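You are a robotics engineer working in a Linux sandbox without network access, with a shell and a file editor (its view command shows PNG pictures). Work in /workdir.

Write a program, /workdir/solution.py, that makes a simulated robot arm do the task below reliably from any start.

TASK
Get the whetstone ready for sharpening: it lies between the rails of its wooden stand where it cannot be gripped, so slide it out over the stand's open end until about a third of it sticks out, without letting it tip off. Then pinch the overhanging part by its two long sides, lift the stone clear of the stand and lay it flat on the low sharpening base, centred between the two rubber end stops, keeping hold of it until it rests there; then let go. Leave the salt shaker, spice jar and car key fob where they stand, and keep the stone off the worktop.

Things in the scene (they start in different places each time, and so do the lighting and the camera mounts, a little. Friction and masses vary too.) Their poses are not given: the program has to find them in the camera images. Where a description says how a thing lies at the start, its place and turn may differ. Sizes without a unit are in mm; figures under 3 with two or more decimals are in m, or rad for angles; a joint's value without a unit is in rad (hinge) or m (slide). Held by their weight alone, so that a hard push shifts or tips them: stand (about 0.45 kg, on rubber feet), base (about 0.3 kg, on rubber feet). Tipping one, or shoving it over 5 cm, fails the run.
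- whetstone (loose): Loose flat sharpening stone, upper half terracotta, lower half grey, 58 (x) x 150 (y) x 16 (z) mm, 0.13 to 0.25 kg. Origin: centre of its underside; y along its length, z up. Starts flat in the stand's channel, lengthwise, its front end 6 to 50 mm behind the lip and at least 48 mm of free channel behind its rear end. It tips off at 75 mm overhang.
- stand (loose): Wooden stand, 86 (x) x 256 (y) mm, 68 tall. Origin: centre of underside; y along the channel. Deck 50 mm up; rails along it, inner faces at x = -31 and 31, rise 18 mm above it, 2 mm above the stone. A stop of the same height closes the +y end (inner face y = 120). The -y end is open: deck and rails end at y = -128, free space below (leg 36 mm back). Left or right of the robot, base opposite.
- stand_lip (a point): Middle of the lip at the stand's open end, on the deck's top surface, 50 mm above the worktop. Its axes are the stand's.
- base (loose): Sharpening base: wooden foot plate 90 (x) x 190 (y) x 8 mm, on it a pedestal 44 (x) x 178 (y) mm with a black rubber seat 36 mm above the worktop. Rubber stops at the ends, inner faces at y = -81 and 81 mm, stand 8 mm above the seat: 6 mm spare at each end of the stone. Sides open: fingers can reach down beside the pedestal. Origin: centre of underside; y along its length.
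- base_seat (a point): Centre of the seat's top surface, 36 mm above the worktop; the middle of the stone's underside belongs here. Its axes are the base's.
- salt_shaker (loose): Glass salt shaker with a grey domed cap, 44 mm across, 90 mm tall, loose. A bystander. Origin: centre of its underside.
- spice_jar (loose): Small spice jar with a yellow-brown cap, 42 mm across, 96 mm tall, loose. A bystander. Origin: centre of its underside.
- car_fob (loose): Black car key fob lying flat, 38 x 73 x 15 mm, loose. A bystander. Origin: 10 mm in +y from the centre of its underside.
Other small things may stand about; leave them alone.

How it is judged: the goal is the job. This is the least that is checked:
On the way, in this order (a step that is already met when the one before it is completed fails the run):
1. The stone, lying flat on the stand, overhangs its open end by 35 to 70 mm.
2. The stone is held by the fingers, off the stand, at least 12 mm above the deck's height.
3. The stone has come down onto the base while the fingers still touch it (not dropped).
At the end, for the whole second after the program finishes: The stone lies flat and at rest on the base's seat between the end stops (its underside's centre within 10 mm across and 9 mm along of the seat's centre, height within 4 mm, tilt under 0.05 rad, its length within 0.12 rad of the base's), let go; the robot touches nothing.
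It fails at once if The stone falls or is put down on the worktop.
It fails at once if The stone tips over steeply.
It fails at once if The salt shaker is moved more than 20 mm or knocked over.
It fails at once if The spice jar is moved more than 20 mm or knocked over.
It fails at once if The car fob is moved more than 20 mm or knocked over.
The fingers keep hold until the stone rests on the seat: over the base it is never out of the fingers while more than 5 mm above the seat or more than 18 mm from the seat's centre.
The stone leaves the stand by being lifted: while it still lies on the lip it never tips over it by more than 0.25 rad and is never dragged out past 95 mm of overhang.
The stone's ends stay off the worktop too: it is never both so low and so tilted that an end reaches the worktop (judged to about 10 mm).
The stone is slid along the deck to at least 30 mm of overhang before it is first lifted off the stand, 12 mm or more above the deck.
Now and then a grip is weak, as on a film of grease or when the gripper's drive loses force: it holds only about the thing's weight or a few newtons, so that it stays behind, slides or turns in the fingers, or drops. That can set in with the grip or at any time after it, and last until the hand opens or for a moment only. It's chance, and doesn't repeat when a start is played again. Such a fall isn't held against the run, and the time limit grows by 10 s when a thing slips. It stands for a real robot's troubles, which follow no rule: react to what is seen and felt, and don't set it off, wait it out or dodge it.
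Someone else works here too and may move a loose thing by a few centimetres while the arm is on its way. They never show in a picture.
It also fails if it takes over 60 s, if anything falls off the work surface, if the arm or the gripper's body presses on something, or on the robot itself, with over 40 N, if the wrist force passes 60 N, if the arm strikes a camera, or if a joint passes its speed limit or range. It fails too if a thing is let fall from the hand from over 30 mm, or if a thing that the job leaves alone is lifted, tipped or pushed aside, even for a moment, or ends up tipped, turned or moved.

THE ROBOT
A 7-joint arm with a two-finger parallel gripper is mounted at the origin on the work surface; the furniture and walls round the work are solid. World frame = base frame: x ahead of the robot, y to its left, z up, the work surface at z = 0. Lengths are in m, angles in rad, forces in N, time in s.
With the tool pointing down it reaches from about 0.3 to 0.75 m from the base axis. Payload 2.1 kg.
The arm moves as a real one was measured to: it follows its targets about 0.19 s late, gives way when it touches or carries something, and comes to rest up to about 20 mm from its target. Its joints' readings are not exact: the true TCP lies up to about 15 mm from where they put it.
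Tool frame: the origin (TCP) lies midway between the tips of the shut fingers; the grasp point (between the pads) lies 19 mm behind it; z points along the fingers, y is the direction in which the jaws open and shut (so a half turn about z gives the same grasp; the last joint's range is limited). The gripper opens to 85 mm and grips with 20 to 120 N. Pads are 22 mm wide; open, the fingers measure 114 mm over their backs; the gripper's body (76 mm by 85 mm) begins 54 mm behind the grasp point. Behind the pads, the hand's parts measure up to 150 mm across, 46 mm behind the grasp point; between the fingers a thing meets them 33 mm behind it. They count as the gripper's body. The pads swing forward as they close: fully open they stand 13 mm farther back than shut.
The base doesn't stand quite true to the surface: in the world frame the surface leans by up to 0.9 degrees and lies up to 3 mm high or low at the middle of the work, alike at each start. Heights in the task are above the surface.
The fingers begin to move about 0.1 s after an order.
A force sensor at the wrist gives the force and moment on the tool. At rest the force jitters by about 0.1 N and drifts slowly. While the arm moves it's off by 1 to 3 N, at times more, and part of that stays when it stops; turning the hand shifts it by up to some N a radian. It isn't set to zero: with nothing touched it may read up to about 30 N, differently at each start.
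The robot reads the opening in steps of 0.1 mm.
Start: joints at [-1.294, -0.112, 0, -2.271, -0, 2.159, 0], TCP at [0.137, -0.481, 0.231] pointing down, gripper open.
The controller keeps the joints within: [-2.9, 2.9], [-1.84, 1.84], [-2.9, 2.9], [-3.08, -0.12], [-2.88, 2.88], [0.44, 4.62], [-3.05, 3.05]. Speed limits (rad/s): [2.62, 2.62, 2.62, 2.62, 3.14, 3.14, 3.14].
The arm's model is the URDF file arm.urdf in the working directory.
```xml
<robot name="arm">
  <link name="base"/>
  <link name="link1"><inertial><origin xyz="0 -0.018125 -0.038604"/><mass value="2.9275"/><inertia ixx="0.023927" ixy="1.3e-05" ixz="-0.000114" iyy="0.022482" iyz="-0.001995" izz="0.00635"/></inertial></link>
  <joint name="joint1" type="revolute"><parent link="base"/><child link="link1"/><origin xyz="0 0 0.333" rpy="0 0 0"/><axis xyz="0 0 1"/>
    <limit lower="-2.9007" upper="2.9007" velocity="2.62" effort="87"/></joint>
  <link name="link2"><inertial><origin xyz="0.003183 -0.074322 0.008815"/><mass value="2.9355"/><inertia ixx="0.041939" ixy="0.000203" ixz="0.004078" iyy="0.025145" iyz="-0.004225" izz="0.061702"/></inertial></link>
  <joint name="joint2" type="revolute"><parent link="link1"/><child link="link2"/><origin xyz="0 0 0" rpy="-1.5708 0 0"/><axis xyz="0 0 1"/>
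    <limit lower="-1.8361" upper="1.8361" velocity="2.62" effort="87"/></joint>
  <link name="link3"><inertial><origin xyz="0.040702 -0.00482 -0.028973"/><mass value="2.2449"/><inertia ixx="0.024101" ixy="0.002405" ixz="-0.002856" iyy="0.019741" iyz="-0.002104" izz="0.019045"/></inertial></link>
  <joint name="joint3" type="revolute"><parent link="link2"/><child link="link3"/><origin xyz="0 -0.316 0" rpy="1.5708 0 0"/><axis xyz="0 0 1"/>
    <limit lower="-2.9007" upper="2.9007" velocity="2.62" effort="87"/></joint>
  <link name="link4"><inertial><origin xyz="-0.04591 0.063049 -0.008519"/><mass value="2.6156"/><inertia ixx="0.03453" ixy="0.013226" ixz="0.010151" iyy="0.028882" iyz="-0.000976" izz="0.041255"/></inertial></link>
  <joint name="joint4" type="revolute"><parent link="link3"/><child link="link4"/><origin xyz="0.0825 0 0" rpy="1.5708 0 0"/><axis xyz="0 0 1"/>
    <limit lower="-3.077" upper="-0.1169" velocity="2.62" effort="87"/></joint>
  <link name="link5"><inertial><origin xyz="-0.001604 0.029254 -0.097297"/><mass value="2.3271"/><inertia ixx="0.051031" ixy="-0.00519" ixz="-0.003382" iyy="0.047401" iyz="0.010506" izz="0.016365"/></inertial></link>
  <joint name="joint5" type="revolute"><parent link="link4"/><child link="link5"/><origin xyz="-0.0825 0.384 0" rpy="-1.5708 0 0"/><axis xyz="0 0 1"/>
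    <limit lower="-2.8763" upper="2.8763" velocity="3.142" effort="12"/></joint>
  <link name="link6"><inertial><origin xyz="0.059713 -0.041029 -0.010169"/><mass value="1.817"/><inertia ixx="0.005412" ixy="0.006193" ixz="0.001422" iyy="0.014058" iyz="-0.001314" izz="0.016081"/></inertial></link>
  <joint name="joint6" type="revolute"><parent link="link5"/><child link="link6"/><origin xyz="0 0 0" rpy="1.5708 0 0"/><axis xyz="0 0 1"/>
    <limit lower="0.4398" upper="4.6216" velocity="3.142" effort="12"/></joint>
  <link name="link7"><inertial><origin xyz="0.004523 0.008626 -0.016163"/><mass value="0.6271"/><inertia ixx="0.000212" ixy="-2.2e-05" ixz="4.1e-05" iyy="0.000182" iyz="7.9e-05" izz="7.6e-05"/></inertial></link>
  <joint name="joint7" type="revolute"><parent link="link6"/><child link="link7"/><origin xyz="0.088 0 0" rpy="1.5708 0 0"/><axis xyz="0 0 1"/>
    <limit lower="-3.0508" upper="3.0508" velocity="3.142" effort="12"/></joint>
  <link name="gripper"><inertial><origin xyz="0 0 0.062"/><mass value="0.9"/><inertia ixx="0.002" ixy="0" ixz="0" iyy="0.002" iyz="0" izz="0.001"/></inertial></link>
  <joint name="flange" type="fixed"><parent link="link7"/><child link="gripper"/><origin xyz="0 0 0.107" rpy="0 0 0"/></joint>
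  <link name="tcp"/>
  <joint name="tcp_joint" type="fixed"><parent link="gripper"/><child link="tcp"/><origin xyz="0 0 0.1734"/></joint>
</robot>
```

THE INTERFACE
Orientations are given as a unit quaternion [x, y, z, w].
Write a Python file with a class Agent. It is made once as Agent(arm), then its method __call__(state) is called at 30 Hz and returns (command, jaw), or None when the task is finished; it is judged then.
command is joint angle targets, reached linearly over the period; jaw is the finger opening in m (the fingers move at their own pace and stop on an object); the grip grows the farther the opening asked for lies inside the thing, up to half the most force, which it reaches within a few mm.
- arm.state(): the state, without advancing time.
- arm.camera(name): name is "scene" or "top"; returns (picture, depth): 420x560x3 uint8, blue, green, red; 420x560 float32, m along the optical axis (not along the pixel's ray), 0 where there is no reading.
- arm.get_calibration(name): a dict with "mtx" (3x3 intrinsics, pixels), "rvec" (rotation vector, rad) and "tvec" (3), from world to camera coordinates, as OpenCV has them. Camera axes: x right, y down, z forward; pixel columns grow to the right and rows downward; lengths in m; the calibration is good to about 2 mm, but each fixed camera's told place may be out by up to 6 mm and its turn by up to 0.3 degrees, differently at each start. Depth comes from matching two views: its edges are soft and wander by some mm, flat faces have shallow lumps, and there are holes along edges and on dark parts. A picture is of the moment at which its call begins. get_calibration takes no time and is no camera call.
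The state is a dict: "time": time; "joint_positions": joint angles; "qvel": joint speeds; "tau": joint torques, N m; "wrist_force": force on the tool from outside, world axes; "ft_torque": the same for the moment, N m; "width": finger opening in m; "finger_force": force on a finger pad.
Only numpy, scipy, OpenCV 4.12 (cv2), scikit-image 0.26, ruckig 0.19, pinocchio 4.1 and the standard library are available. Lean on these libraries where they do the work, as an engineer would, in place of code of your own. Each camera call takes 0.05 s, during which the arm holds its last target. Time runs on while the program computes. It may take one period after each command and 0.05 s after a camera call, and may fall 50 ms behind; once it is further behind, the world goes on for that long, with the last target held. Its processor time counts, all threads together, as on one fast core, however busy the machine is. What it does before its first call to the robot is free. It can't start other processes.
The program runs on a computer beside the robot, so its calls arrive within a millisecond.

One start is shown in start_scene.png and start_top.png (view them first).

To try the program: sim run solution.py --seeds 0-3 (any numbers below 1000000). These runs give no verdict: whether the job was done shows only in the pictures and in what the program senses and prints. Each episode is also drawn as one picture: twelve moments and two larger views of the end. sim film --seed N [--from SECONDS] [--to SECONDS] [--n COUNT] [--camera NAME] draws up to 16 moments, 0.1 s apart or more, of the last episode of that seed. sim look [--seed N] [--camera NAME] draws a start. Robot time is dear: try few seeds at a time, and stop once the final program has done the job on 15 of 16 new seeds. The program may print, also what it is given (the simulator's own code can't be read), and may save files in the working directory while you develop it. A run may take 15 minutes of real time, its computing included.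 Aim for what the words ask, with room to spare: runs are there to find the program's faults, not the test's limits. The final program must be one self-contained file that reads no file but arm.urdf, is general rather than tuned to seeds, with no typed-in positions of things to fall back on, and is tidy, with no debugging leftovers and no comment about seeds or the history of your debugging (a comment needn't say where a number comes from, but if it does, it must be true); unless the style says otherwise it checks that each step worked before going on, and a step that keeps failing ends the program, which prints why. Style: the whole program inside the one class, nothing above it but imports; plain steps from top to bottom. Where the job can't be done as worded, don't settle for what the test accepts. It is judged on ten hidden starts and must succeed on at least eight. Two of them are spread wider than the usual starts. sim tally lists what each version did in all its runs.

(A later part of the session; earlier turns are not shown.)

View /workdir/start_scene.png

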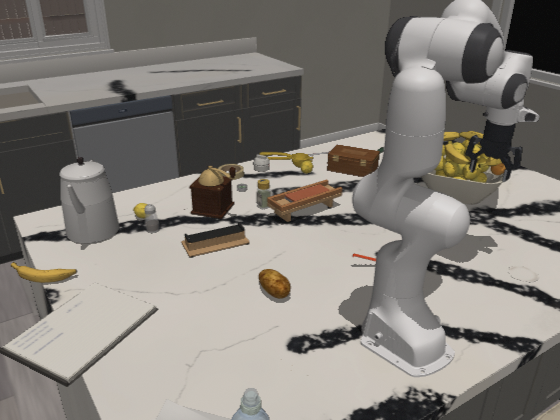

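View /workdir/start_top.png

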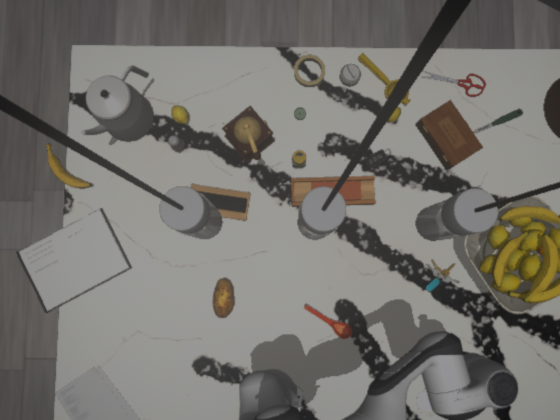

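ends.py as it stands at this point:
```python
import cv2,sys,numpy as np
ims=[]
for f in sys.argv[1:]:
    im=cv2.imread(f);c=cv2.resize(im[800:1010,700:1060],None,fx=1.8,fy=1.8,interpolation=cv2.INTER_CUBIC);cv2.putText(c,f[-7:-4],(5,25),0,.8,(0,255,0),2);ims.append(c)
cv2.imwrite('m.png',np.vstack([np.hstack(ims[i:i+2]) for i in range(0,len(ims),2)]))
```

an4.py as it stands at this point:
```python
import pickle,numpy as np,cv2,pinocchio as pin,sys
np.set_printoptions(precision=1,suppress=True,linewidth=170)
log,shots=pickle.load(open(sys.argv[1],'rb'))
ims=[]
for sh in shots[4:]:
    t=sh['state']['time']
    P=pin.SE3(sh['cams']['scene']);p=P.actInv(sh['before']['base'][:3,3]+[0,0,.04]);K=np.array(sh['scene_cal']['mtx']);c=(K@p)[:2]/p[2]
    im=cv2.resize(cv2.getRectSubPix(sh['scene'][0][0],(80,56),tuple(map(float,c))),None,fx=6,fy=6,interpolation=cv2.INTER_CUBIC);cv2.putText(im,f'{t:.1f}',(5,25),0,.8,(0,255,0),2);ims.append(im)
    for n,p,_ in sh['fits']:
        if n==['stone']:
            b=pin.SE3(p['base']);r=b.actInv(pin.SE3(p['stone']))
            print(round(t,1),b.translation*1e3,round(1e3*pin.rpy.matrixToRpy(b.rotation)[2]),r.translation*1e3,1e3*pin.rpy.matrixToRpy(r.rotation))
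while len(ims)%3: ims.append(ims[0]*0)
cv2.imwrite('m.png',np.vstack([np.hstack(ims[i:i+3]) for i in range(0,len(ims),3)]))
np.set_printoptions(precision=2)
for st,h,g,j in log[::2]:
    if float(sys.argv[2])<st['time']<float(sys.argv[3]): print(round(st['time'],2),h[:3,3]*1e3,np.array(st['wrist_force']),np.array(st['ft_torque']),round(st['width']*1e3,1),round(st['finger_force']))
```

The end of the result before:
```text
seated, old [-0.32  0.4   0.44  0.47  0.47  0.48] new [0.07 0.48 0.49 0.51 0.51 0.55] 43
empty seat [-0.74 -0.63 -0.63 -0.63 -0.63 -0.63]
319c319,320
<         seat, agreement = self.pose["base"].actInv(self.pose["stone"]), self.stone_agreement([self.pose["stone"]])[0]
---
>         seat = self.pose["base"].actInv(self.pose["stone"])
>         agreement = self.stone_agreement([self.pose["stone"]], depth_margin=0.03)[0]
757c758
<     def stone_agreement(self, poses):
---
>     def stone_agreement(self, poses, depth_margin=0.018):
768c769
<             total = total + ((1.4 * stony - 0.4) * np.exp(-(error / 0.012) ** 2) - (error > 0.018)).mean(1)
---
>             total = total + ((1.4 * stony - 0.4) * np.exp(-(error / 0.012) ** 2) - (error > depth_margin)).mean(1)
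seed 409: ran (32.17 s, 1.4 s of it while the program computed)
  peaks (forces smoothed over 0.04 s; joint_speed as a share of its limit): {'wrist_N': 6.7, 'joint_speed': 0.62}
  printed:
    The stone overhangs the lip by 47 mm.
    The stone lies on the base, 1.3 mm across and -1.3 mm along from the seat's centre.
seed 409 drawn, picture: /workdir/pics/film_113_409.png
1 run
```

```bash
cd /workdir && sed -n 28,92p solution.py; sed -n '/def touch_rail/,/def pinch/p;/def let_go/,/def look_at_grip/p;/def grip_pose/,/def seat_pose/p' solution.py; grep -n -i -E "seed|debug|todo|note" solution.py; awk 'length>120' solution.py; python3 - <<'EOF'
import ast,re
src=open('/workdir/solution.py').read();t=ast.parse(src)
print([type(n).__name__ for n in t.body])
cls=[n for n in t.body if isinstance(n,ast.ClassDef)][0]
for n in cls.body:
    if isinstance(n,ast.FunctionDef):
        if len(re.findall(r'\b'+n.name+r'\b',src))<2: print('unused fn',n.name)
        st={x.id for x in ast.walk(n) if isinstance(x,ast.Name) and isinstance(x.ctx,ast.Store)}
        ld={x.id for x in ast.walk(n) if isinstance(x,ast.Name) and isinstance(x.ctx,ast.Load)}
        if st-ld-{'_'}: print(n.name,st-ld)
    elif isinstance(n,ast.Assign):
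        for x in ast.walk(n.targets[0]):
            if isinstance(x,ast.Name) and len(re.findall(r'\b'+x.id+r'\b',src))<2: print('unused',x.id)
EOF
```

```bash
cd /workdir && md5sum solution.py; sim run solution.py --seeds 500-507 | tee o.txt | grep -v drawn; python3 ends.py $(grep -o '/workdir/pics/film.*png' o.txt)
```

View /workdir/m.png

```text
        "stone": [(-29, 29, -75, 75, 0, 11.5, 4), (-29, 29, -75, 75, 11.5, 14.5, 5)],
        "shut tips": [(-11, 11, -7.5, 7.5, -28, -3, 6), (-14, 14, -11, 11, -60, -28, 0)],
        "fingers": [(-15, 15, -42, -27, -45, 0, 0), (-15, 15, 27, 42, -45, 0, 0), (-22, 22, -65, 65, -150, -45, 0)],
    }
    LIP, DECK, RAIL_TOP, SEAT = -0.128, 0.050, 0.068, 0.036
    STONE_WIDTH, STONE_HALF, STONE_TOP = 0.058, 0.075, 0.016
    PAD_HALF, JAW_OPEN = 0.011, 0.085
    OVERHANG = 0.053
    GRIP_FROM_LIP = 0.024
    GRIP_DEPTH = 0.016  # TCP below the stone's underside
    PAD_BEHIND_TCP = 0.025
    KNUCKLE_REACH, KNUCKLE_BEHIND_TCP = 0.095, 0.045  # the room kept free for the hand's widest parts
    JAW_FIRM, JAW_LIGHT = 0.045, 0.0577
    LEAST_GRIP = 30.0
    RAIL_GAP = 0.015  # from the channel's middle to where the shut fingertips feel a rail
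    END_GAP = 0.006  # between each end of the centred stone and its stop
    SIDE_GAP = 0.007  # between each fingertip and the pedestal
    HOVER = 0.060  # the stone's underside, just clear of the end stops

    # How far a guessed pose may be off: x, y, z, roll, pitch, yaw in the thing's frame.
    ON_WORKTOP = (0.02, 0.02, 0.0015, 1e-4, 1e-4, 0.1)
    UNMOVED = (0.002, 0.002, 0.001, 1e-4, 1e-4, 0.004)
    IN_HAND = (0.006, 0.006, 0.0006, 0.015, 0.003, 0.015)
    SLIPPED = (0.006, 0.008, 0.005, 0.05, 0.003, 0.008)
    FLAT = (0.006, 0.006, 0.001, 0.003, 0.003, 0.03)
    LYING = (0.02, 0.02, 0.003, 0.05, 0.05, 0.1)

    # The arm's servo, identified from its joint torques: springs and dampers at the joints and the flange.
    JOINT_SPRING, FLANGE_SPRING = (40, 30, 50, 25, 35, 25, 10), (400, 400, 400, 15, 15, 15)
    JOINT_DAMPER, FLANGE_DAMPER = (4, 6, 5, 5, 3, 2, 1), (37, 37, 37, 2, 2, 2)
    FRICTION = (1.0, 1.15, 0.8, 0.95, 0.68, 0.85, 0.45)
    ROTOR_INERTIA = (0.2, 0.25, 0.1, 0.1, 0.06, 0.035, 0.035)
    SENSOR_BEHIND_TCP = 0.28

    def __init__(self, arm):
        cv2.setNumThreads(1)
        self.model = pin.buildModelFromUrdf("arm.urdf")
        self.data = self.model.createData()
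        self.tcp, self.flange = self.model.getFrameId("tcp"), self.model.getFrameId("gripper")
        self.boxes = {name: np.array(boxes) * ([0.001] * 6 + [1]) for name, boxes in self.SHAPES.items()}
        self.edges = {name: self.sample_edges(boxes) for name, boxes in self.boxes.items()}
        self.cameras, self.pose = {}, {}
        self.arm = arm
        self.state = arm.state()
        self.joints = np.array(self.state["joint_positions"])
        self.recent_joints = deque([self.joints] * 5, maxlen=5)
        self.recent_loads = deque(maxlen=5)
        self.integral = np.zeros(7)
        self.jaw = self.JAW_OPEN
        self.grip = None  # the stone's pose in the hand, while it is held
        self.pick_place = None  # the hand's pose at the pinch, until the stone is carried off
        self.picked_from_stand = False
        self.steps = self.job()

    def __call__(self, state):
        self.state = state
        self.recent_loads.append(np.r_[state["wrist_force"], state["ft_torque"]])
        try:
            next(self.steps)
        except StopIteration:
            return None
        except self.Setback as reason:
            print(f"Giving up: {reason}.")
            return None
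        return self.servo(), self.jaw
    def touch_rail(self):
        """Feel for a rail, which tells where across the stand the fingertips really are, and leave the channel."""
        stand = self.pose["stand"]
        across, along = self.near_side(stand), stand.actInv(self.hand()).translation[1] + 0.008
        yield from self.move(self.flat_pose(*0.005 * across, 0) * self.hand_over(stand, along, self.DECK + 0.007))
        yield from self.wait(0.2)
        if (yield from self.feel(self.hand_moved(across * 0.032), 0.018, 0.9)):
            self.shift_frame(across * (self.RAIL_GAP - (self.hand().translation - stand.translation) @ across))
        yield from self.move(self.hand_over(stand, along, 0.1))

    def pinch(self):
    def let_go(self):
        if self.grip is not None:
            self.pose["stone"] = self.held_stone()
        self.grip = self.pick_place = None
        width = self.state["width"]
        for opening in np.linspace(width, min(width + 0.016, self.JAW_OPEN), 12):
            self.jaw = opening
            yield
        yield from self.wait(0.25)
        yield from self.move(self.hand_at_height(max(self.goal().translation[2] + 0.02, 0.13)))

    def check_seated(self):
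        yield from self.look_when_still(0.2)
        self.track("base")
        seat_height = self.pose["base"].translation[2] + self.SEAT
        self.pose["stone"] = self.at_height(self.levelled(self.pose["stone"]), seat_height)
        self.fit({"stone": self.FLAT}, (3, 2, 1, 1))
        seat = self.pose["base"].actInv(self.pose["stone"])
        agreement = self.stone_agreement([self.pose["stone"]], depth_margin=0.03)[0]
        if np.abs(seat.translation[:2]).max() > 0.008 or abs(seat.rotation[0, 1]) > 0.09 or agreement < -0.1:
            raise self.Setback("the stone is not on the middle of the seat")
        across, along, _ = 1000 * seat.translation
        print(f"The stone lies on the base, {across:.1f} mm across and {along:.1f} mm along from the seat's centre.")

    # ---------------------------------------------------------------- when the grip fails

    def stone_in_fingers(self):
        return self.grip is not None and abs(self.state["width"] - self.STONE_WIDTH) < 0.005

    def check_grip(self):
        if not self.stone_in_fingers():
            raise self.Setback("the stone is not between the fingers")
        if self.state["finger_force"] < self.LEAST_GRIP:
            raise self.Setback("the grip has lost its force")

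    def check_slip(self):
        if not self.stone_in_fingers() or self.stone_has_slipped():
            raise self.Setback("the stone has slipped in the fingers")

    def recover(self):
        """Stop, get a badly held stone down gently, take the hand off it and see where it lies."""
        step = self.recent_joints[-1] - self.recent_joints[-2]
        for share in np.linspace(1, 0, 8)[1:]:
            self.joints = self.joints + share * step
            yield
        put_back = self.stone_in_fingers() and self.pick_place is not None
        if put_back:
            yield from self.feel(self.pick_place, 0.04, 6.0)
        elif (yield from self.look_at_grip()):
            if self.droop()[0] < 0.07 and self.state["finger_force"] > self.LEAST_GRIP:
                return
            yield from self.land_drooping_stone()
        yield from self.let_go()
        self.jaw = 0.0
        yield from self.move(self.hand_at_height(max(self.goal().translation[2], 0.17)))
        yield from self.look_when_still()
        if not put_back:
            self.find_fingertips(height_known=True)
        elif self.picked_from_stand:
            self.find_stone_in_channel()
            if self.stone_agreement([self.pose["stone"]])[0] > -0.05:
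                return
        yield from self.search_for_stone()

    def search_for_stone(self):
        self.track("base")
        if self.find_loose_stone(least_seen=0.35):
            return
        print("The stone is not in clear view; swinging the arm out of the way.")
        yield from self.move(self.hand_at_height(0.22))
        above = self.goal()
        yield from self.travel(self.flat_pose(0, 0, 0, -0.9 * np.sign(above.translation[1])) * above)
        yield from self.look_when_still()
        seen = self.find_loose_stone(least_seen=0.15)
        yield from self.travel(above)
        if not seen:
            raise self.Setback("the stone is not to be seen lying face up")

    def look_at_grip(self):
    def grip_pose(self):
        """Where to pinch: on the stand by the overhang, elsewhere near the middle; as low as there is room."""
        if self.stone_in_channel():
            pose = self.hand_over(self.pose["stand"], self.LIP - self.GRIP_FROM_LIP, self.DECK - self.GRIP_DEPTH)
            beside = (np.abs(self.local(pose, self.clutter)[:, :2]) < [0.04, self.KNUCKLE_REACH]).all(1)
            top, height = np.sort(np.r_[[0] * 10, self.clutter[beside, 2]])[-10], pose.translation[2]
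            return self.at_height(pose, np.clip(top - self.KNUCKLE_BEHIND_TCP, height, height + 0.011))
        stone = self.pose["stone"]
        options = []
        for along in np.array([0, 1, -1, 2, -2, 3, -3, 4, -4]) * 0.015:
            pose = self.hand_over(stone, along, -self.GRIP_DEPTH)
            heights = [0.0]
            for points, strays in ((self.fixtures(), 0), (self.clutter, 12)):
                x, y, _ = np.abs(self.local(pose, points)).T
                heights += sorted(points[(x < 0.018) & (y > 0.028) & (y < 0.058), 2], reverse=True)[strays:]
            rise = max(max(heights) - 0.001 - pose.translation[2], 0)
            cost = max(rise - self.GRIP_DEPTH, 0.001) + 0.02 * abs(along)
            options.append((cost, self.at_height(pose, pose.translation[2] + rise)))
        cost, pose = min(options, key=lambda option: option[0])
        if cost > 0.009:
            raise self.Setback("there is no room for the fingers beside the stone")
        return pose

    def seat_pose(self, height=SEAT, offset=(0, 0)):
['ImportFrom', 'Import', 'Import', 'Import', 'ImportFrom', 'ClassDef']
unused fn __init__
unused fn __call__
```

```text
cf306daf4161ab9352bcc9fbab501bd8  solution.py
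seed 500: ran (33.77 s, 1.54 s of it while the program computed)
  peaks (forces smoothed over 0.04 s; joint_speed as a share of its limit): {'wrist_N': 6.45, 'joint_speed': 0.62}; upsets: ['base was moved 22 mm at 20.3 s']
  printed:
    The stone overhangs the lip by 53 mm.
    The stone lies on the base, 1.7 mm across and -1.6 mm along from the seat's centre.
seed 501: stopped at 70.00 s: out of time (70.0 s, 3.3 s of it while the program computed)
  peaks (forces smoothed over 0.04 s; joint_speed as a share of its limit): {'wrist_N': 6.29, 'joint_speed': 0.59}
  printed:
    The stone overhangs the lip by 53 mm.
    Setback: the stone has shifted between the pads.
    Setback: the stone is not on the middle of the seat.
    Setback: the grip has lost its force.
    Setback: the stone is not on the middle of the seat.
seed 502: ran (39.09 s, 1.43 s of it while the program computed)
  peaks (forces smoothed over 0.04 s; joint_speed as a share of its limit): {'wrist_N': 6.82, 'joint_speed': 0.63}; upsets: ['base was moved 20 mm at 26.7 s']
  printed:
    The stone overhangs the lip by 47 mm.
    Setback: the grip has lost its force.
    The stone lies on the base, 3.5 mm across and -2.0 mm along from the seat's centre.
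seed 503: ran (31.57 s, 1.38 s of it while the program computed)
  peaks (forces smoothed over 0.04 s; joint_speed as a share of its limit): {'wrist_N': 6.72, 'joint_speed': 0.61}
  printed:
    The stone overhangs the lip by 47 mm.
    The stone lies on the base, 1.9 mm across and -2.7 mm along from the seat's centre.
seed 504: ran (32.7 s, 1.4 s of it while the program computed)
  peaks (forces smoothed over 0.04 s; joint_speed as a share of its limit): {'wrist_N': 7.9, 'joint_speed': 0.64}
  printed:
    The stone overhangs the lip by 49 mm.
    The stone lies on the base, 1.1 mm across and 2.0 mm along from the seat's centre.
seed 505: ran (33.09 s, 1.49 s of it while the program computed)
  peaks (forces smoothed over 0.04 s; joint_speed as a share of its limit): {'wrist_N': 7.7, 'joint_speed': 0.63}
  printed:
    The stone overhangs the lip by 48 mm.
    The stone lies on the base, 2.6 mm across and 0.1 mm along from the seat's centre.
seed 506: ran (32.5 s, 1.5 s of it while the program computed)
  peaks (forces smoothed over 0.04 s; joint_speed as a share of its limit): {'wrist_N': 8.48, 'joint_speed': 0.58}; upsets: ['base was moved 34 mm at 2.2 s']
  printed:
    The stone overhangs the lip by 53 mm.
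    The stone lies on the base, 0.3 mm across and -0.3 mm along from the seat's centre.
seed 507: ran (32.04 s, 1.44 s of it while the program computed)
  peaks (forces smoothed over 0.04 s; joint_speed as a share of its limit): {'wrist_N': 8.75, 'joint_speed': 0.58}
  printed:
    The stone overhangs the lip by 53 mm.
    The stone lies on the base, 4.6 mm across and 5.3 mm along from the seat's centre.
8 run
```

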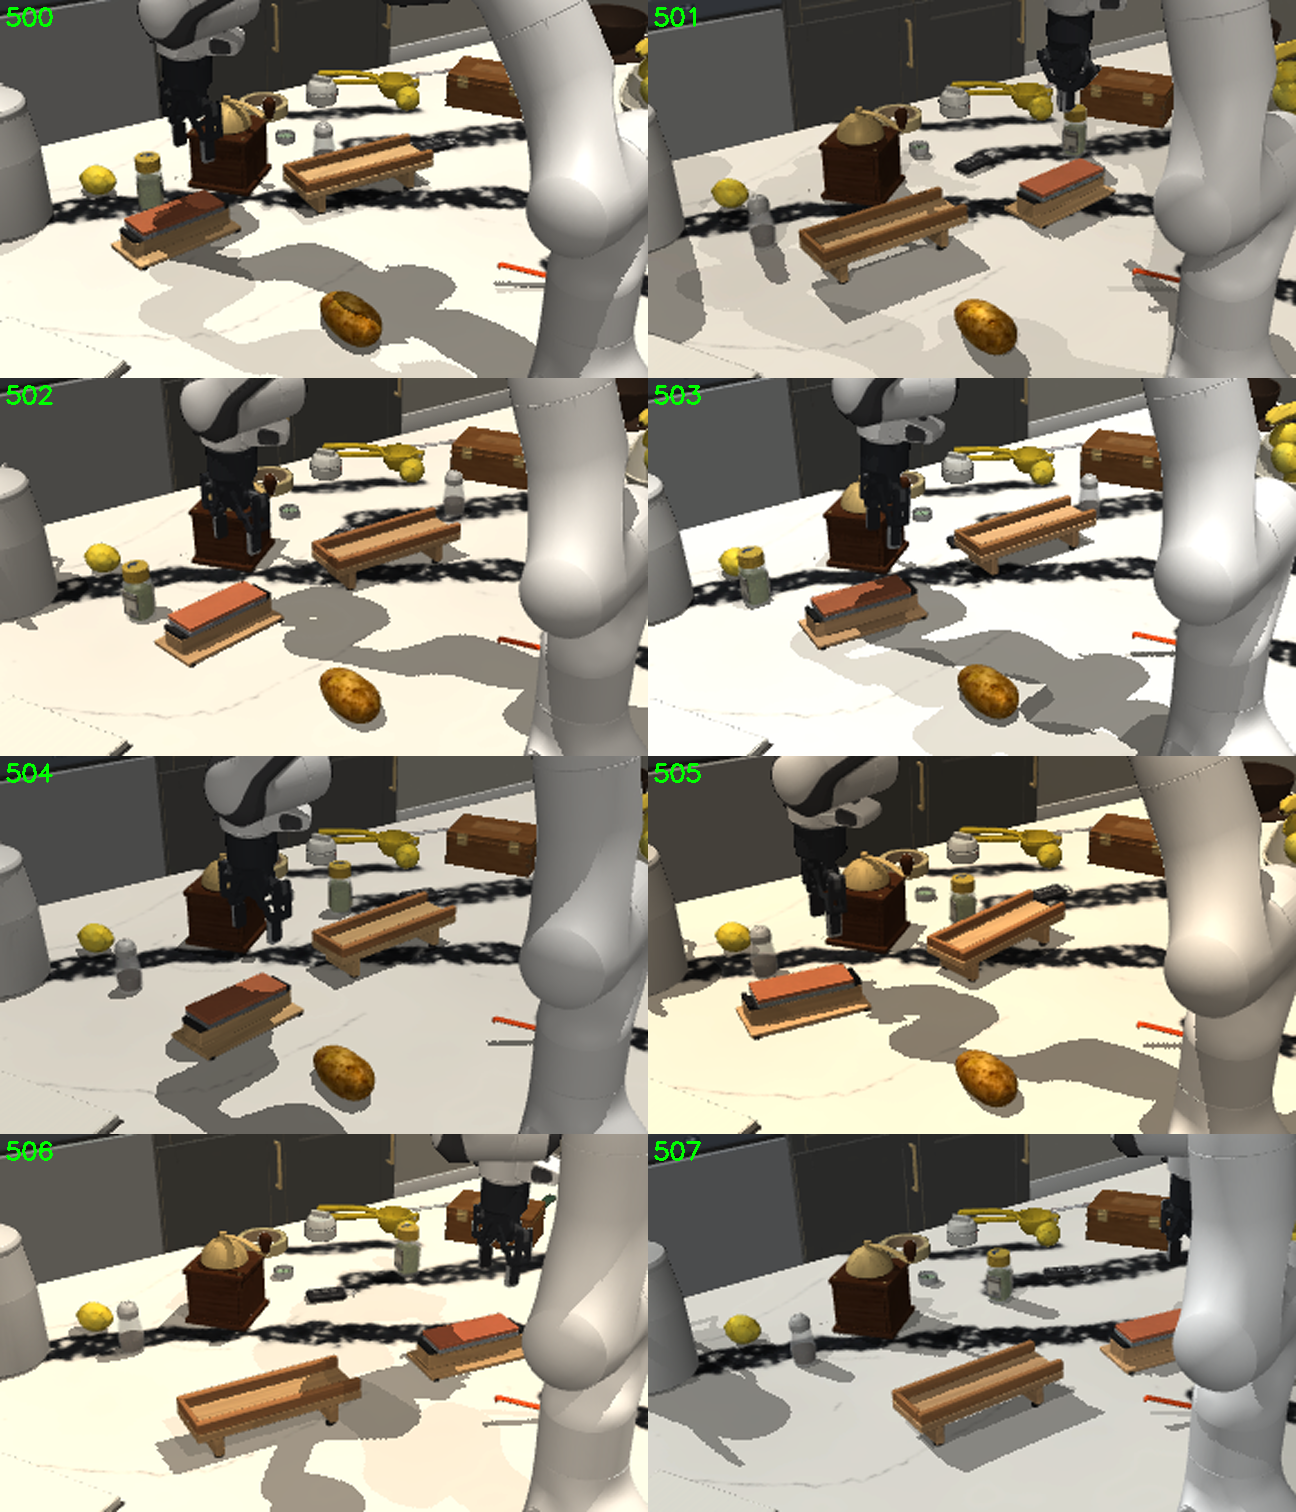

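```bash
cd /workdir && sim film --seed 501 --from 19 --to 69 --n 16 | tee o.txt; python3 - <<'EOF'
import cv2,numpy as np
im=cv2.imread(open('/workdir/o.txt').read().split()[-1]);t=[]
for r in range(4):
    t.append(np.hstack([cv2.resize(im[r*225+85:r*225+140,c*300+135:c*300+200],None,fx=5,fy=5,interpolation=cv2.INTER_CUBIC) for c in range(4)]))
cv2.imwrite('/workdir/m1.png',np.vstack(t))
EOF
cat solution.py devtail.py away.py tap.py > dev.py; sim run dev.py --seeds 501 | cut -c1-200 | tee o.txt;  python3 an4.py $(grep -o 'data/r_.*pkl' o.txt | tail -1) 0 0
```

View /workdir/m1.png

View /workdir/m.png

```text
picture: /workdir/pics/part_11_501.png
seed 501: stopped at 70.00 s: out of time (70.0 s, 3.1 s of it while the program computed)
  peaks (forces smoothed over 0.04 s; joint_speed as a share of its limit): {'wrist_N': 7.14, 'joint_speed': 0.59}
  printed:
    12.2 rail [ 3.8  0.1 -0. ]
    The stone overhangs the lip by 52 mm.
    16.8 first pad contact at 58.4
    route 93 [ 0. -0.  0.] depth -15
    Setback: the grip has lost its force.
    route 93 [ 0. -0.  0.] depth -16
    30.6 off [ 3.4 -1.9 24.2] rpy [  9.3  -0.5 -15.2]
    33.0 off [ -3.6 -14.4   5. ] rpy [ 9.8 -2.4 -7.8]
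    end -1.0 at fingers True hand depth -14.9
    34.9 probe 0.006 True net shift -2.6
    36.4 probe 0.007 True net shift 2.6
    Setback: the stone is not on the middle of the seat.
    46.6 first pad contact at 60.5
    route 93 [-0.  0.  0.] depth -16
    50.6 off [ 3.3  3.4 24.3] rpy [ 12.3   1.1 -11.3]
    53.2 off [ -3.  -13.8   3.1] rpy [  9.8  -1.8 -12.8]
    end 1.0 at fingers True hand depth -15.6
    55.5 probe 0.006 True net shift 2.6
    56.7 probe 0.007 True net shift -3.1
    data/r_230665706.pkl
    Setback: the stone is not on the middle of the seat.
    66.5 first pad contact at 58.4
    route 93 [-0. -0.  0.] depth -16
seed 501 drawn, picture: /workdir/pics/film_122_501.png
1 run
30.6 [ 560.5 -186.3   -1.4] 168 [ 3.2  0.5 60.5] [  9.3  -0.5 -13.4]
33.0 [ 560.  -184.    -1.2] 169 [-2.6  0.7 37.7] [ 9.8 -2.4 -7.8]
39.5 [ 557.8 -168.1   -4.1] 170 [  0.9 -17.   38.1] [-0.3  2.   6.1]
42.2 [ 556.1 -183.8   -0.5] 162 [ 1.9  0.5 36.7] [-5.8 18.   7.3]
42.2 [ 556.1 -183.8   -0.5] 162 [ 1.2  0.  36.2] [-4.2  4.1 45.8]
50.6 [ 557.7 -182.7    0.1] 167 [ 2.8  2.2 60.7] [12.3  1.1 -8.5]
53.2 [ 557.5 -184.     0.4] 169 [-1.6  0.1 35.6] [  9.8  -1.8 -12.5]
```

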